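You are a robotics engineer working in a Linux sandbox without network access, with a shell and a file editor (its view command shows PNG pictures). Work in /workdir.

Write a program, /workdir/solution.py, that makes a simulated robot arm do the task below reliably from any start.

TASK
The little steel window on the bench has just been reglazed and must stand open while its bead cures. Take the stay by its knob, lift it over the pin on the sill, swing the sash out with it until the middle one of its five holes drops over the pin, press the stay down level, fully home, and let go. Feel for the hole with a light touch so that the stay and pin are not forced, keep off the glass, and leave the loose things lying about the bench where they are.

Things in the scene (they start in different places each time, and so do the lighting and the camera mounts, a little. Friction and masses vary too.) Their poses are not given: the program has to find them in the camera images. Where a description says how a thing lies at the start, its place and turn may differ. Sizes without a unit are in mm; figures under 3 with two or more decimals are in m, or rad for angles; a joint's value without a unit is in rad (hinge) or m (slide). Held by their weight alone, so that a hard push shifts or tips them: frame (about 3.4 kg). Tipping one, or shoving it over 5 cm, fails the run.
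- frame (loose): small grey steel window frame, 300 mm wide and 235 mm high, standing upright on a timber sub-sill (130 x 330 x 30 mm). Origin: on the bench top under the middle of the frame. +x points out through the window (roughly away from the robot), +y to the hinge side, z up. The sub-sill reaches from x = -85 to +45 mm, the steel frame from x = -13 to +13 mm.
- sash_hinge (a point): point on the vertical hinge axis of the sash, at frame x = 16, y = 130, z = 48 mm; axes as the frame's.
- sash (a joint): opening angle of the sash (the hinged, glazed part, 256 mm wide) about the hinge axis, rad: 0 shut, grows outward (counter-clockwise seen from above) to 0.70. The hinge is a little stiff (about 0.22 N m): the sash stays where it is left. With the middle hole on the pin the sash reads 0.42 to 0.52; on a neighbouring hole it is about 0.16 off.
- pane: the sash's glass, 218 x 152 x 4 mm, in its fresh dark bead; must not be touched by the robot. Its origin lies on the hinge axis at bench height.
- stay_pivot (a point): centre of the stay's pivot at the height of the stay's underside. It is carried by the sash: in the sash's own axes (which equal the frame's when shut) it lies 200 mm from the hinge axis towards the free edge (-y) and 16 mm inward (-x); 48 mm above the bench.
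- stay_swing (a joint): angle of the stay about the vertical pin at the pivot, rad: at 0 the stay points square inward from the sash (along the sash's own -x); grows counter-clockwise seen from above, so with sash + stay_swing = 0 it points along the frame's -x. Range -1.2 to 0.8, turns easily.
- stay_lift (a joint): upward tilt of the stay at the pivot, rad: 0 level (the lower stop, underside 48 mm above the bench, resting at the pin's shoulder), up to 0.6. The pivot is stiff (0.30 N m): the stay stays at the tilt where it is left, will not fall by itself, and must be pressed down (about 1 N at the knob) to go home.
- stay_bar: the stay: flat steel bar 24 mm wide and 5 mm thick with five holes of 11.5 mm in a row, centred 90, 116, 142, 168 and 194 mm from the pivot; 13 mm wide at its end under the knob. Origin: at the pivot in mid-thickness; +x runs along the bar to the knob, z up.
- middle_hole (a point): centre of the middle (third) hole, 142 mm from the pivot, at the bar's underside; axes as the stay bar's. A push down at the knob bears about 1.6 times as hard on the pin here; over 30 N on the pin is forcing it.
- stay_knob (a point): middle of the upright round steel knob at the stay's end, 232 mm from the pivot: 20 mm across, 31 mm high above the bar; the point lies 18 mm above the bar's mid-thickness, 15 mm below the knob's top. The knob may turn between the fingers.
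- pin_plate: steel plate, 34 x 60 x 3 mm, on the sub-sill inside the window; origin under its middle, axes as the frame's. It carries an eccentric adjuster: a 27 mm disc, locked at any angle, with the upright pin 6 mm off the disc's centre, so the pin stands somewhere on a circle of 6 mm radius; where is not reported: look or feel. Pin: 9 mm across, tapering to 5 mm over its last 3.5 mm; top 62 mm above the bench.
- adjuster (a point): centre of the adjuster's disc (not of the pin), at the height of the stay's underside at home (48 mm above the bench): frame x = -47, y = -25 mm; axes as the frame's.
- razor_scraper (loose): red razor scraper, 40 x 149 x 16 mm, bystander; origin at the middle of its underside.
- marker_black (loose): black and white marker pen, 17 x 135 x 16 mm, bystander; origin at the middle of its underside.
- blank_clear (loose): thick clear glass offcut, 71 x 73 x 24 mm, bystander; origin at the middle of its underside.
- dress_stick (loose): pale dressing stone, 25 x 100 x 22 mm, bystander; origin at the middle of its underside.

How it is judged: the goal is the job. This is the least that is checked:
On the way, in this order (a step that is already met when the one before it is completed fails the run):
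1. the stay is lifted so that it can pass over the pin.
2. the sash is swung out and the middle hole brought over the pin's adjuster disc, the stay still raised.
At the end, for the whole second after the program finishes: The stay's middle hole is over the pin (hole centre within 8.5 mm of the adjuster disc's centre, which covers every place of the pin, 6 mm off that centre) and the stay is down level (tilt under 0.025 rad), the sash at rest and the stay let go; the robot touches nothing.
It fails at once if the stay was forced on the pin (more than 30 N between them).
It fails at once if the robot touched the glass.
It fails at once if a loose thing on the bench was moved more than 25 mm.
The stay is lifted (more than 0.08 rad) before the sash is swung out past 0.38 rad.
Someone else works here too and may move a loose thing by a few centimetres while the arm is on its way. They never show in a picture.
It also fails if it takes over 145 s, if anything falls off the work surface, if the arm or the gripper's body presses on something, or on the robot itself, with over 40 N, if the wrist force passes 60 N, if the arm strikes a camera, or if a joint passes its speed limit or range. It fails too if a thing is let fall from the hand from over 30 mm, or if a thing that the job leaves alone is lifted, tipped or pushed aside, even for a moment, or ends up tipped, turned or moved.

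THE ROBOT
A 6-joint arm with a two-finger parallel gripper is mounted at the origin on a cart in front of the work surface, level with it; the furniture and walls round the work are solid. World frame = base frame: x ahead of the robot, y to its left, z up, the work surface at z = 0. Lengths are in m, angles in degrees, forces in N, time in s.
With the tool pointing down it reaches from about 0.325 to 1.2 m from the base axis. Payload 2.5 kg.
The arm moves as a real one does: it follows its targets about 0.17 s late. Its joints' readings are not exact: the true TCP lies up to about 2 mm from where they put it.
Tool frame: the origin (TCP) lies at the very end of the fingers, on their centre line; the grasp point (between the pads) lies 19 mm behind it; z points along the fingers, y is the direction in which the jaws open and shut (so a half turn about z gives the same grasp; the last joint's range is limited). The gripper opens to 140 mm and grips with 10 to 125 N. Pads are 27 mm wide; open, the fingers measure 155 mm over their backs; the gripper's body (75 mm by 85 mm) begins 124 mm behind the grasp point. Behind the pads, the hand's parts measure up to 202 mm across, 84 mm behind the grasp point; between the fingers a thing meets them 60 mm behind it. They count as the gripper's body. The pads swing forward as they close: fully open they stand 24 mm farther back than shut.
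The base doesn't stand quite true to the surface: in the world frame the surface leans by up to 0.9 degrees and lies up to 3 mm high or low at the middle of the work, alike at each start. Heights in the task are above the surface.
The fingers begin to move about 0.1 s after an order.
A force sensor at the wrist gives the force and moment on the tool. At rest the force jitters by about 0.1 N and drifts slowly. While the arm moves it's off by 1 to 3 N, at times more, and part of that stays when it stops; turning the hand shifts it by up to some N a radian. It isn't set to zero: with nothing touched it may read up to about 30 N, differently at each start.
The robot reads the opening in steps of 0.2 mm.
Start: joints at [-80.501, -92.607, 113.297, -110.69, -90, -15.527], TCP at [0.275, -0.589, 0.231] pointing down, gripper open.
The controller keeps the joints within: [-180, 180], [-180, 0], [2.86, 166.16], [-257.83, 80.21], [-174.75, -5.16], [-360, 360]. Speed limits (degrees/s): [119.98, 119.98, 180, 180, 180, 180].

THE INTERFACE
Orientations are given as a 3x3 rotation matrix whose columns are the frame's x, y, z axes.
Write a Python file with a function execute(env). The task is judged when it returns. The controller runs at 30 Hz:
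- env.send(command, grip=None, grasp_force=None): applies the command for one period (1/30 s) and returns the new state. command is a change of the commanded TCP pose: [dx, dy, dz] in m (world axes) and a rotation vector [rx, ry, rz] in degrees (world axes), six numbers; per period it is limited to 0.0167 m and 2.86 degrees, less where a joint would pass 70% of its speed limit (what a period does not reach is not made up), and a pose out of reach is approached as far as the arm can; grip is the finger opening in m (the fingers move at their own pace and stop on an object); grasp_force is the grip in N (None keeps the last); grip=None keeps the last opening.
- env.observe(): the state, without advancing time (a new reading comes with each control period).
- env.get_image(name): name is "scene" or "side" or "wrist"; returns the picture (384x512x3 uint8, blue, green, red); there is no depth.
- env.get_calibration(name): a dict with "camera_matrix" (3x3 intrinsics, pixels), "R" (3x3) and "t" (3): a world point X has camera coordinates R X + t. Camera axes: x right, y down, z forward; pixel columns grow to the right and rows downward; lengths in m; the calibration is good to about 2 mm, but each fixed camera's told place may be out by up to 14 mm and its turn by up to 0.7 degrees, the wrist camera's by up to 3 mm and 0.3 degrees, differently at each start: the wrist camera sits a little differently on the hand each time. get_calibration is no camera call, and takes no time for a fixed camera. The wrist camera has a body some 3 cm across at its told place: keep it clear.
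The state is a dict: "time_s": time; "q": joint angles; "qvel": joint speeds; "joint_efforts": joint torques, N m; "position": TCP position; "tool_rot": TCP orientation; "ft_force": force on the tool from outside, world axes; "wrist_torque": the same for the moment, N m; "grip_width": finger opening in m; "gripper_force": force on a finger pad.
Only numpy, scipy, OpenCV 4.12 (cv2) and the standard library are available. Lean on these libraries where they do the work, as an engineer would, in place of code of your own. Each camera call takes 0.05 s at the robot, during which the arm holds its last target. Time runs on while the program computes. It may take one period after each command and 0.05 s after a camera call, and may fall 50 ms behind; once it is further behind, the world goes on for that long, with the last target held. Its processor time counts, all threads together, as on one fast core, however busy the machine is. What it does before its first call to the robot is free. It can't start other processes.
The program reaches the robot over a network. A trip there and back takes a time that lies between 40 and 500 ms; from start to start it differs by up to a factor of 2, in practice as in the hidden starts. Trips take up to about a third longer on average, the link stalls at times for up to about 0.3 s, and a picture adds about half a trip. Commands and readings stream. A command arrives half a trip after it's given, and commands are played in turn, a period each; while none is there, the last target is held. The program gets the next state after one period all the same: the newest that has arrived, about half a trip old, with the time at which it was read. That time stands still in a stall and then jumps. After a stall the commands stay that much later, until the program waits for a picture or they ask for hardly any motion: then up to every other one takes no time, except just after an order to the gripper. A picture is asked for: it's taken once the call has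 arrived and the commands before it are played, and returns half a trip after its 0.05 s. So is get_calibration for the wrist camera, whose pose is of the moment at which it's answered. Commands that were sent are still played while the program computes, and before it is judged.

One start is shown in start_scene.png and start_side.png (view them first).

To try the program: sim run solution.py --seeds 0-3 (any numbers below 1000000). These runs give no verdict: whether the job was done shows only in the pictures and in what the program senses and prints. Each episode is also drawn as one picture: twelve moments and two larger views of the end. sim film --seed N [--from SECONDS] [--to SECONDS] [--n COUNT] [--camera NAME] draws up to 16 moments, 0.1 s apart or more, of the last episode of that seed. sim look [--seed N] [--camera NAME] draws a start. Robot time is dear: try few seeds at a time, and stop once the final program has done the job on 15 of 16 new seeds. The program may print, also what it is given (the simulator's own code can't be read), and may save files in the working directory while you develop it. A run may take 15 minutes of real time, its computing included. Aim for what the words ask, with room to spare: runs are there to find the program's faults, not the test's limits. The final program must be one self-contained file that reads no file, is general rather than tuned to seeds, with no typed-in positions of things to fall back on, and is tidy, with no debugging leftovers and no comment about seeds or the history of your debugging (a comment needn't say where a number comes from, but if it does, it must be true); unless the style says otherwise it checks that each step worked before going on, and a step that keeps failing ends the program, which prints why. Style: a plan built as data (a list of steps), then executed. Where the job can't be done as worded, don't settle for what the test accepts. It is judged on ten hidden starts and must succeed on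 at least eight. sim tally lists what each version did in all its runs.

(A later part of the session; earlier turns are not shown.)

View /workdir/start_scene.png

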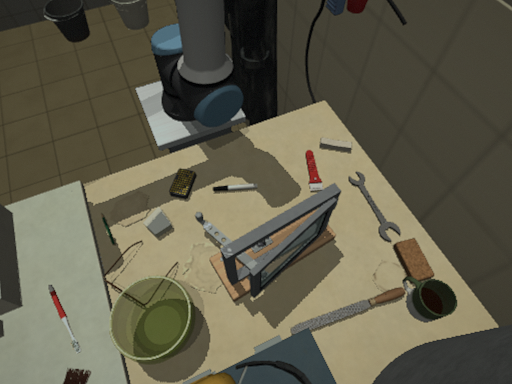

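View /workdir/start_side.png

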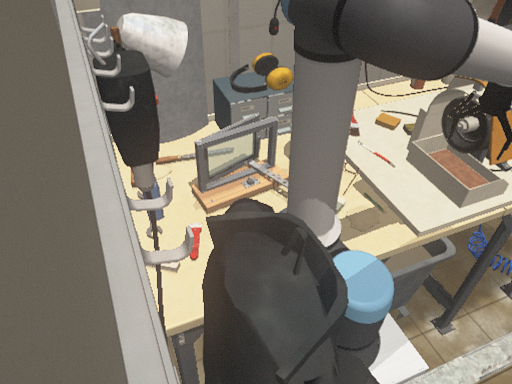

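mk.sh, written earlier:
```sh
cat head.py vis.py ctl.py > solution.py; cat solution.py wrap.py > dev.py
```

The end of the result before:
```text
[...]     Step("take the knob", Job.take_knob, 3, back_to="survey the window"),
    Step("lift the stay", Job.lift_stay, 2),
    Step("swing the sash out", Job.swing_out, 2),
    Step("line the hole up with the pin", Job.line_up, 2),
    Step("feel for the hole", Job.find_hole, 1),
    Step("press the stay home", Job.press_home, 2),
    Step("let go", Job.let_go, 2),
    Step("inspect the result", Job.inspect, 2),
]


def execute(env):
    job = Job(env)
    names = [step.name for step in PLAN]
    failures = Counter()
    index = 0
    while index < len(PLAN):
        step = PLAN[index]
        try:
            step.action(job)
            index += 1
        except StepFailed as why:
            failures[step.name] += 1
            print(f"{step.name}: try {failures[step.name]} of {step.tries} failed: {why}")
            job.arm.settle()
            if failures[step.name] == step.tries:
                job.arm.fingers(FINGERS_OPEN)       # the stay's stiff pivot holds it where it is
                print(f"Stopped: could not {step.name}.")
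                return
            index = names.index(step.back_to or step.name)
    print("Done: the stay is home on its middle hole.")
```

```bash
cd /workdir; sed -i '/^JOINTS = /d' vis.py; sh mk.sh; md5sum solution.py; sim run solution.py --seeds 1000-1005
```

```text
c01fa3e585fe3f90fd9c13599dd46221  solution.py
seed 1000: ran (87.51 s, 6.88 s of it while the program computed)
  peaks (forces smoothed over 0.04 s; joint_speed as a share of its limit): {'wrist_N': 3.47, 'joint_speed': 0.19}; upsets: ['frame was moved 30 mm at 15.1 s']
  printed:
    find the pin: try 1 of 3 failed: the frame is not where expected (fit 0.11)
    Sash at 0.435 rad, hole 0.9 mm from the pin, tilt -0.002 rad.
    Done: the stay is home on its middle hole.
seed 1001: ran (93.69 s, 5.99 s of it while the program computed)
  peaks (forces smoothed over 0.04 s; joint_speed as a share of its limit): {'wrist_N': 3.2, 'joint_speed': 0.19}; upsets: ['frame was moved 31 mm at 16.8 s']
  printed:
    find the pin: try 1 of 3 failed: the frame is not where expected (fit 0.09)
    Sash at 0.490 rad, hole 0.6 mm from the pin, tilt -0.003 rad.
    Done: the stay is home on its middle hole.
seed 1002: ran (86.06 s, 4.49 s of it while the program computed)
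  peaks (forces smoothed over 0.04 s; joint_speed as a share of its limit): {'wrist_N': 3.66, 'joint_speed': 0.25}
  printed:
    Sash at 0.463 rad, hole 0.4 mm from the pin, tilt -0.002 rad.
    Done: the stay is home on its middle hole.
seed 1003: ran (91.81 s, 5.67 s of it while the program computed)
  peaks (forces smoothed over 0.04 s; joint_speed as a share of its limit): {'wrist_N': 2.66, 'joint_speed': 0.3}; upsets: ['frame was moved 34 mm at 14.9 s']
  printed:
    find the pin: try 1 of 3 failed: the frame is not where expected (fit 0.25)
    Sash at 0.496 rad, hole 0.5 mm from the pin, tilt -0.004 rad.
    Done: the stay is home on its middle hole.
seed 1004: ran (86.33 s, 6.55 s of it while the program computed)
  peaks (forces smoothed over 0.04 s; joint_speed as a share of its limit): {'wrist_N': 3.47, 'joint_speed': 0.19}; upsets: ['frame was moved 32 mm at 16.4 s']
  printed:
    find the pin: try 1 of 3 failed: the frame is not where expected (fit 0.37)
    Sash at 0.496 rad, hole 0.5 mm from the pin, tilt -0.000 rad.
    Done: the stay is home on its middle hole.
seed 1005: ran (80.23 s, 4.08 s of it while the program computed)
  peaks (forces smoothed over 0.04 s; joint_speed as a share of its limit): {'wrist_N': 3.38, 'joint_speed': 0.25}
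  printed:
    Sash at 0.509 rad, hole 0.9 mm from the pin, tilt 0.000 rad.
    Done: the stay is home on its middle hole.
seed 1000 drawn, picture: /workdir/pics/film_19_1000.png
seed 1001 drawn, picture: /workdir/pics/film_19_1001.png
seed 1002 drawn, picture: /workdir/pics/film_19_1002.png
seed 1003 drawn, picture: /workdir/pics/film_19_1003.png
seed 1004 drawn, picture: /workdir/pics/film_19_1004.png
seed 1005 drawn, picture: /workdir/pics/film_19_1005.png
6 run
```

```bash
cd /workdir; sim run solution.py --seeds 1006-1015 | grep -v drawn; cat > ends.py <<'E'
import cv2,glob,numpy as np
T=[]
for s in range(1000,1016):
    im=cv2.imread(glob.glob(f'pics/film_*_{s}.png')[-1]);c=cv2.resize(im[690:940,330:580],None,fx=1.8,fy=1.8,interpolation=cv2.INTER_CUBIC);cv2.putText(c,str(s),(5,440),0,.8,(0,0,255),2);T.append(c)
cv2.imwrite('m.png',np.vstack([np.hstack(T[i:i+4]) for i in range(0,16,4)]))
E
python3 ends.py; sim tally
```

View /workdir/m.png

View /workdir/pics/film_19_1003.png

```text
seed 1006: ran (94.81 s, 4.59 s of it while the program computed)
  peaks (forces smoothed over 0.04 s; joint_speed as a share of its limit): {'wrist_N': 2.85, 'joint_speed': 0.26}; upsets: ['frame was moved 27 mm at 14.9 s']
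  printed:
    find the pin: try 1 of 3 failed: the frame is not where expected (fit 0.05)
    Sash at 0.501 rad, hole 0.4 mm from the pin, tilt -0.001 rad.
    Done: the stay is home on its middle hole.
seed 1007: ran (78.29 s, 5.56 s of it while the program computed)
  peaks (forces smoothed over 0.04 s; joint_speed as a share of its limit): {'wrist_N': 3.0, 'joint_speed': 0.21}; upsets: ['frame was moved 19 mm at 12.9 s']
  printed:
    find the pin: try 1 of 3 failed: the frame is not where expected (fit 0.15)
    Sash at 0.496 rad, hole 0.7 mm from the pin, tilt 0.001 rad.
    Done: the stay is home on its middle hole.
seed 1008: ran (90.18 s, 6.13 s of it while the program computed)
  peaks (forces smoothed over 0.04 s; joint_speed as a share of its limit): {'wrist_N': 3.28, 'joint_speed': 0.25}; upsets: ['frame was moved 19 mm at 14.9 s']
  printed:
    find the pin: try 1 of 3 failed: the frame is not where expected (fit 0.15)
    Sash at 0.451 rad, hole 1.1 mm from the pin, tilt -0.001 rad.
    Done: the stay is home on its middle hole.
seed 1009: ran (81.34 s, 6.83 s of it while the program computed)
  peaks (forces smoothed over 0.04 s; joint_speed as a share of its limit): {'wrist_N': 2.83, 'joint_speed': 0.28}; upsets: ['frame was moved 32 mm at 14.0 s']
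  printed:
    find the pin: try 1 of 3 failed: the frame is not where expected (fit 0.11)
    Sash at 0.436 rad, hole 0.2 mm from the pin, tilt -0.003 rad.
    Done: the stay is home on its middle hole.
seed 1010: ran (89.63 s, 4.92 s of it while the program computed)
  peaks (forces smoothed over 0.04 s; joint_speed as a share of its limit): {'wrist_N': 2.76, 'joint_speed': 0.26}
  printed:
    Sash at 0.460 rad, hole 0.6 mm from the pin, tilt -0.001 rad.
    Done: the stay is home on its middle hole.
seed 1011: ran (76.63 s, 5.21 s of it while the program computed)
  peaks (forces smoothed over 0.04 s; joint_speed as a share of its limit): {'wrist_N': 2.64, 'joint_speed': 0.26}; upsets: ['frame was moved 32 mm at 14.0 s']
  printed:
    find the pin: try 1 of 3 failed: the frame is not where expected (fit 0.11)
    Sash at 0.431 rad, hole 0.3 mm from the pin, tilt 0.001 rad.
    Done: the stay is home on its middle hole.
seed 1012: ran (82.28 s, 5.74 s of it while the program computed)
  peaks (forces smoothed over 0.04 s; joint_speed as a share of its limit): {'wrist_N': 3.22, 'joint_speed': 0.24}
  printed:
    Sash at 0.436 rad, hole 0.5 mm from the pin, tilt -0.005 rad.
    Done: the stay is home on its middle hole.
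seed 1013: ran (95.92 s, 7.33 s of it while the program computed)
  peaks (forces smoothed over 0.04 s; joint_speed as a share of its limit): {'wrist_N': 3.47, 'joint_speed': 0.19}; upsets: ['frame was moved 30 mm at 17.6 s']
  printed:
    find the pin: try 1 of 3 failed: the frame is not where expected (fit 0.08)
    Sash at 0.437 rad, hole 0.8 mm from the pin, tilt -0.003 rad.
    Done: the stay is home on its middle hole.
seed 1014: ran (75.5 s, 4.85 s of it while the program computed)
  peaks (forces smoothed over 0.04 s; joint_speed as a share of its limit): {'wrist_N': 3.12, 'joint_speed': 0.22}
  printed:
    Sash at 0.439 rad, hole 0.5 mm from the pin, tilt -0.001 rad.
    Done: the stay is home on its middle hole.
seed 1015: ran (86.18 s, 5.47 s of it while the program computed)
  peaks (forces smoothed over 0.04 s; joint_speed as a share of its limit): {'wrist_N': 2.84, 'joint_speed': 0.22}; upsets: ['frame was moved 29 mm at 13.7 s']
  printed:
    find the pin: try 1 of 3 failed: the frame is not where expected (fit 0.04)
    Sash at 0.504 rad, hole 0.1 mm from the pin, tilt -0.002 rad.
    Done: the stay is home on its middle hole.
10 run
versions 1-1: 1 runs
version 2, p1.py: 1 runs, on seeds 0; peak wrist force 8 N, highest fall 0 mm, largest shift of a thing to be left alone 0 mm
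version 3, p1.py: 1 runs, on seeds 0; peak wrist force 2 N, highest fall 0 mm, largest shift of a thing to be left alone 0 mm
version 4, dev.py: 2 runs, on seeds 0-1; peak wrist force 3 N, highest fall 0 mm, largest shift of a thing to be left alone 0 mm
version 5, devA.py: 1 runs, on seeds 2; peak wrist force 1 N, highest fall 0 mm, largest shift of a thing to be left alone 0 mm
version 6, devB.py: 1 runs, on seeds 3; peak wrist force 1 N, highest fall 0 mm, largest shift of a thing to be left alone 0 mm
version 7, dev.py: 1 runs, on seeds 5; peak wrist force 3 N, highest fall 0 mm, largest shift of a thing to be left alone 0 mm
version 8, devA.py: 1 runs, on seeds 2; peak wrist force 5 N, highest fall 0 mm, largest shift of a thing to be left alone 0 mm
version 9, devB.py: 1 runs, on seeds 3; peak wrist force 7 N, highest fall 0 mm, largest shift of a thing to be left alone 0 mm
version 10, devB.py: 1 runs, on seeds 13; peak wrist force 13 N, highest fall 0 mm, largest shift of a thing to be left alone 0 mm
version 11, devB.py: 1 runs, on seeds 13; peak wrist force 7 N, highest fall 0 mm, largest shift of a thing to be left alone 0 mm
version 12, devB.py: 1 runs, on seeds 13; peak wrist force 7 N, highest fall 0 mm, largest shift of a thing to be left alone 0 mm
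version 13, solution.py as it stands: 16 runs, on seeds 1000-1015; peak wrist force 4 N, highest fall 0 mm, largest shift of a thing to be left alone 0 mm
```

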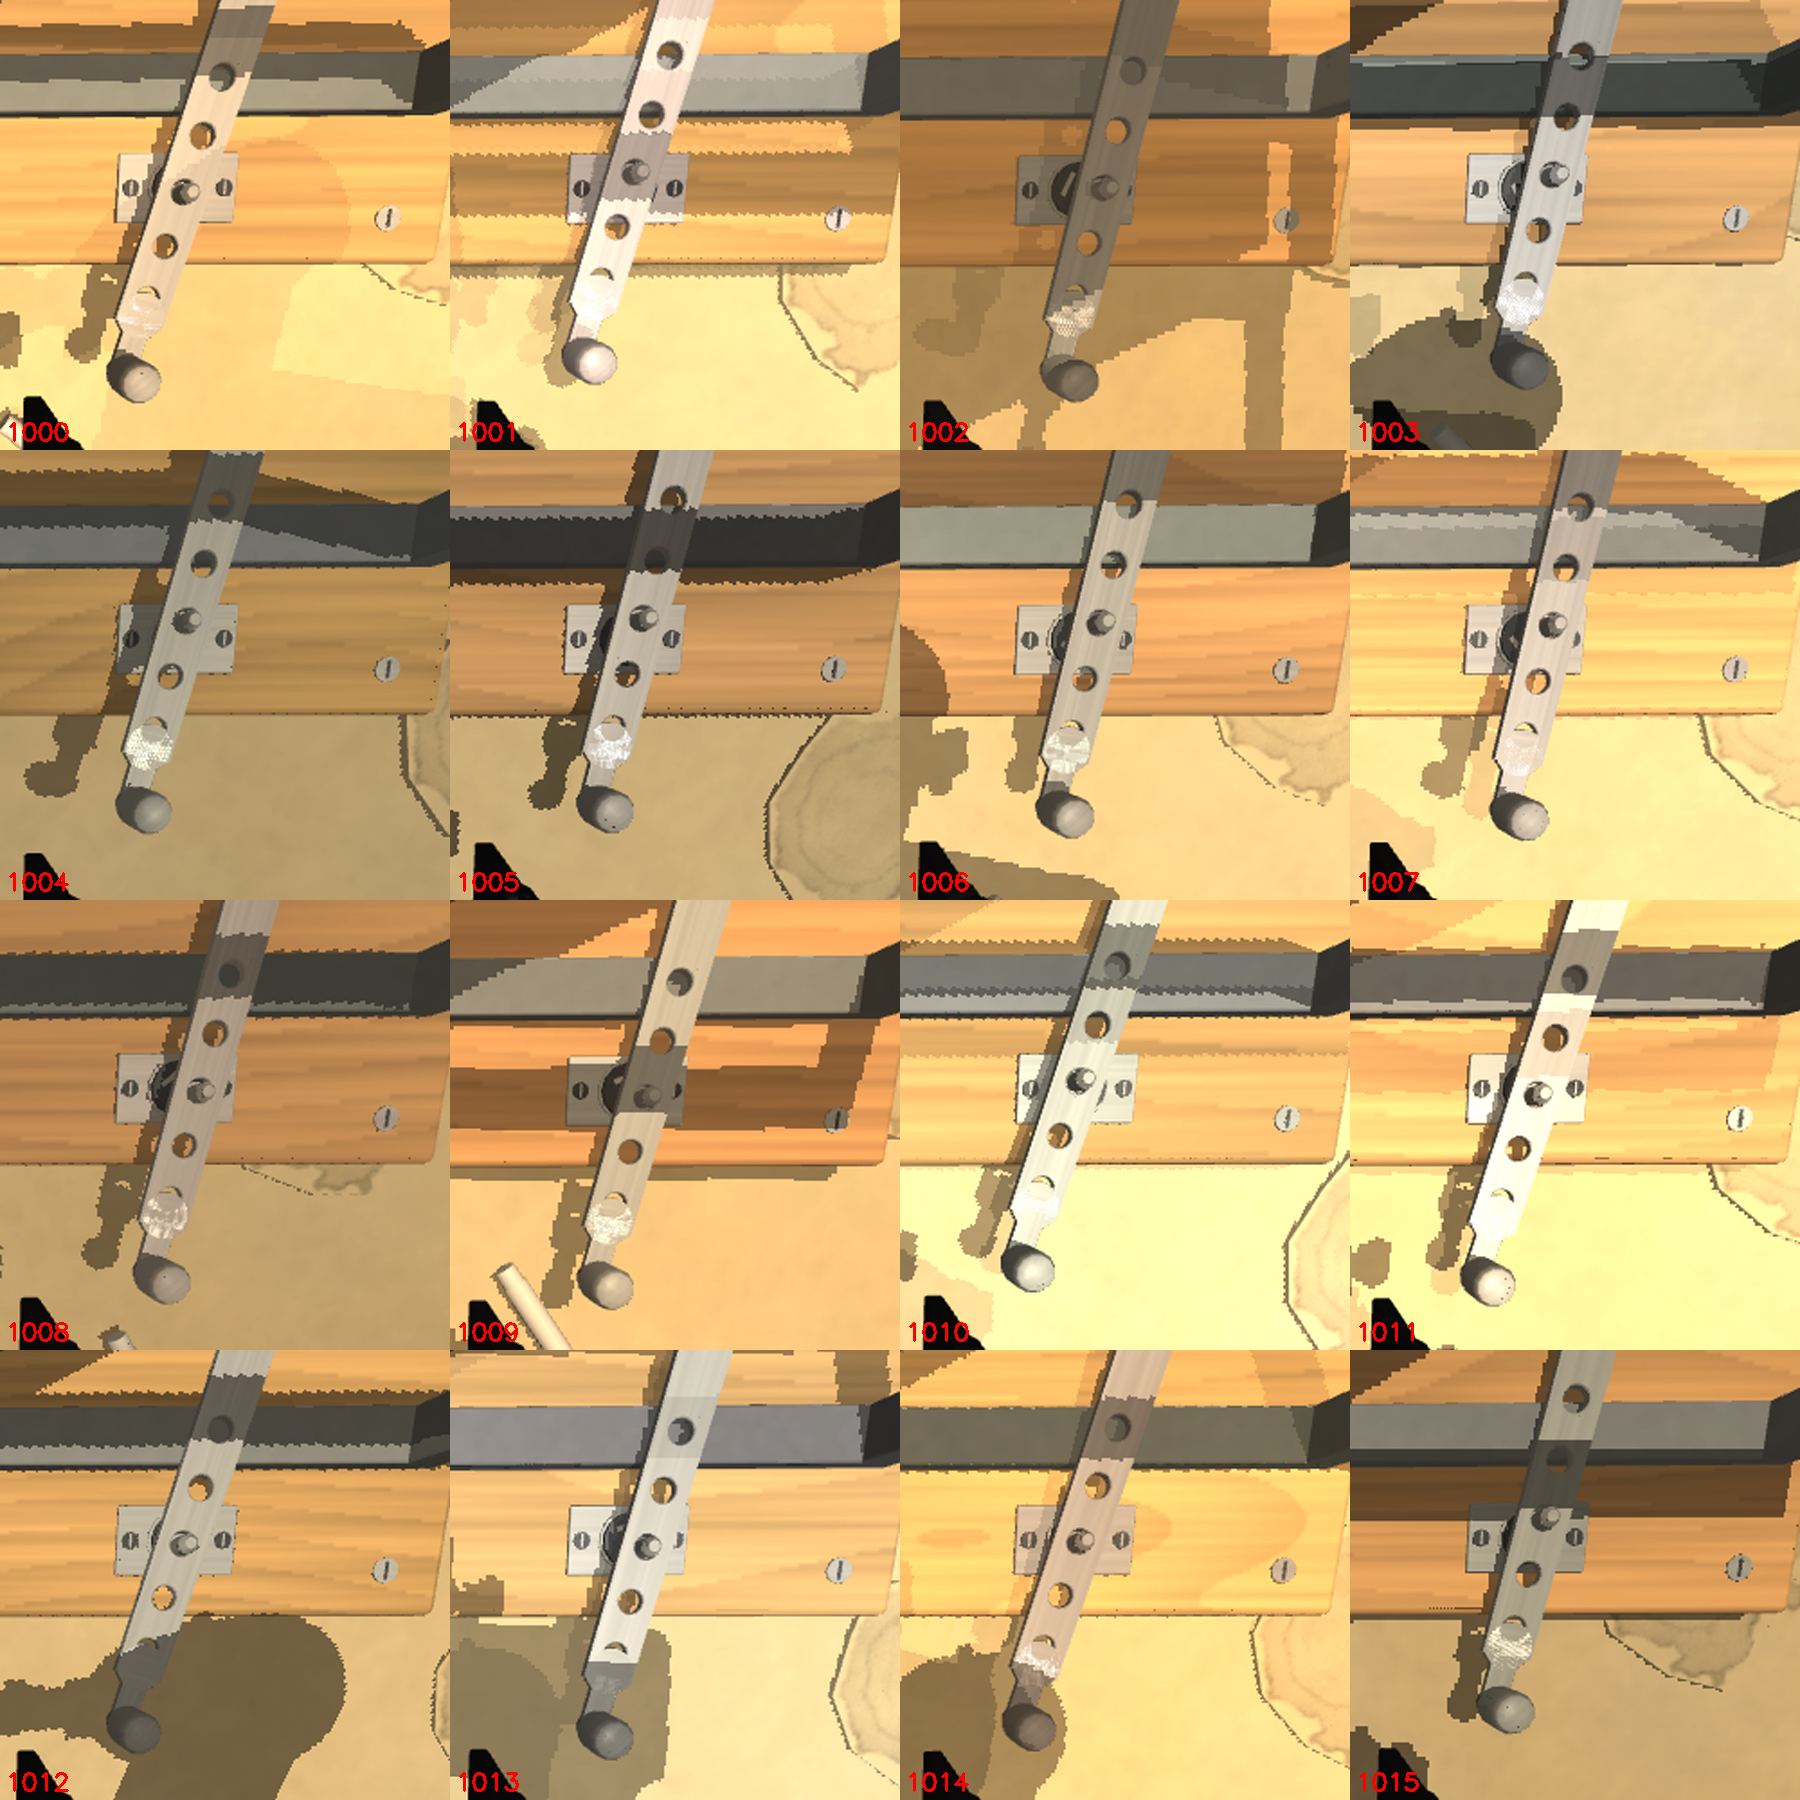

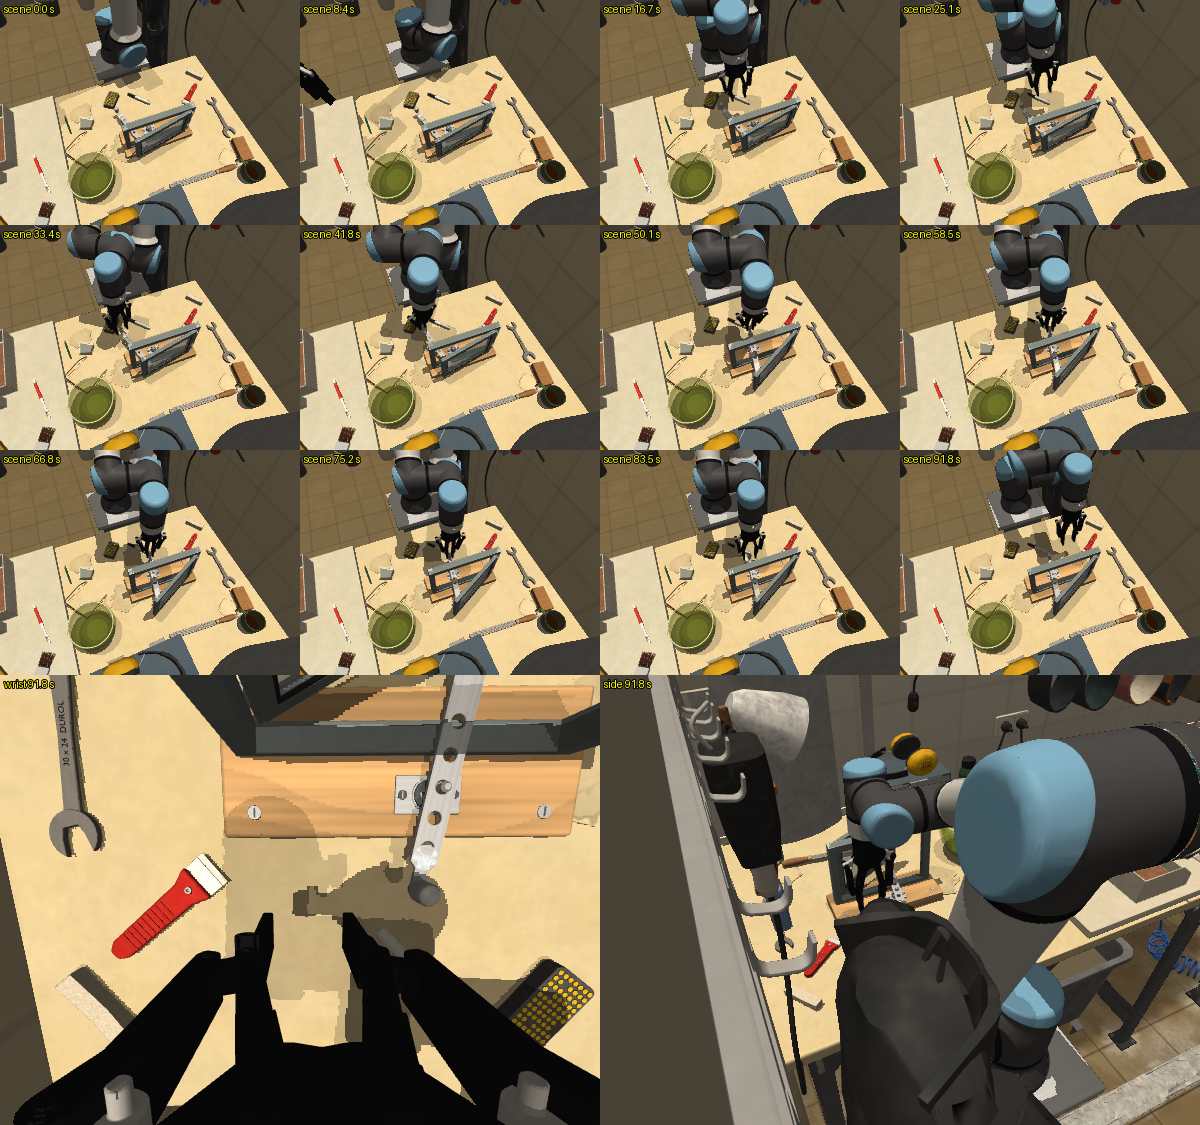

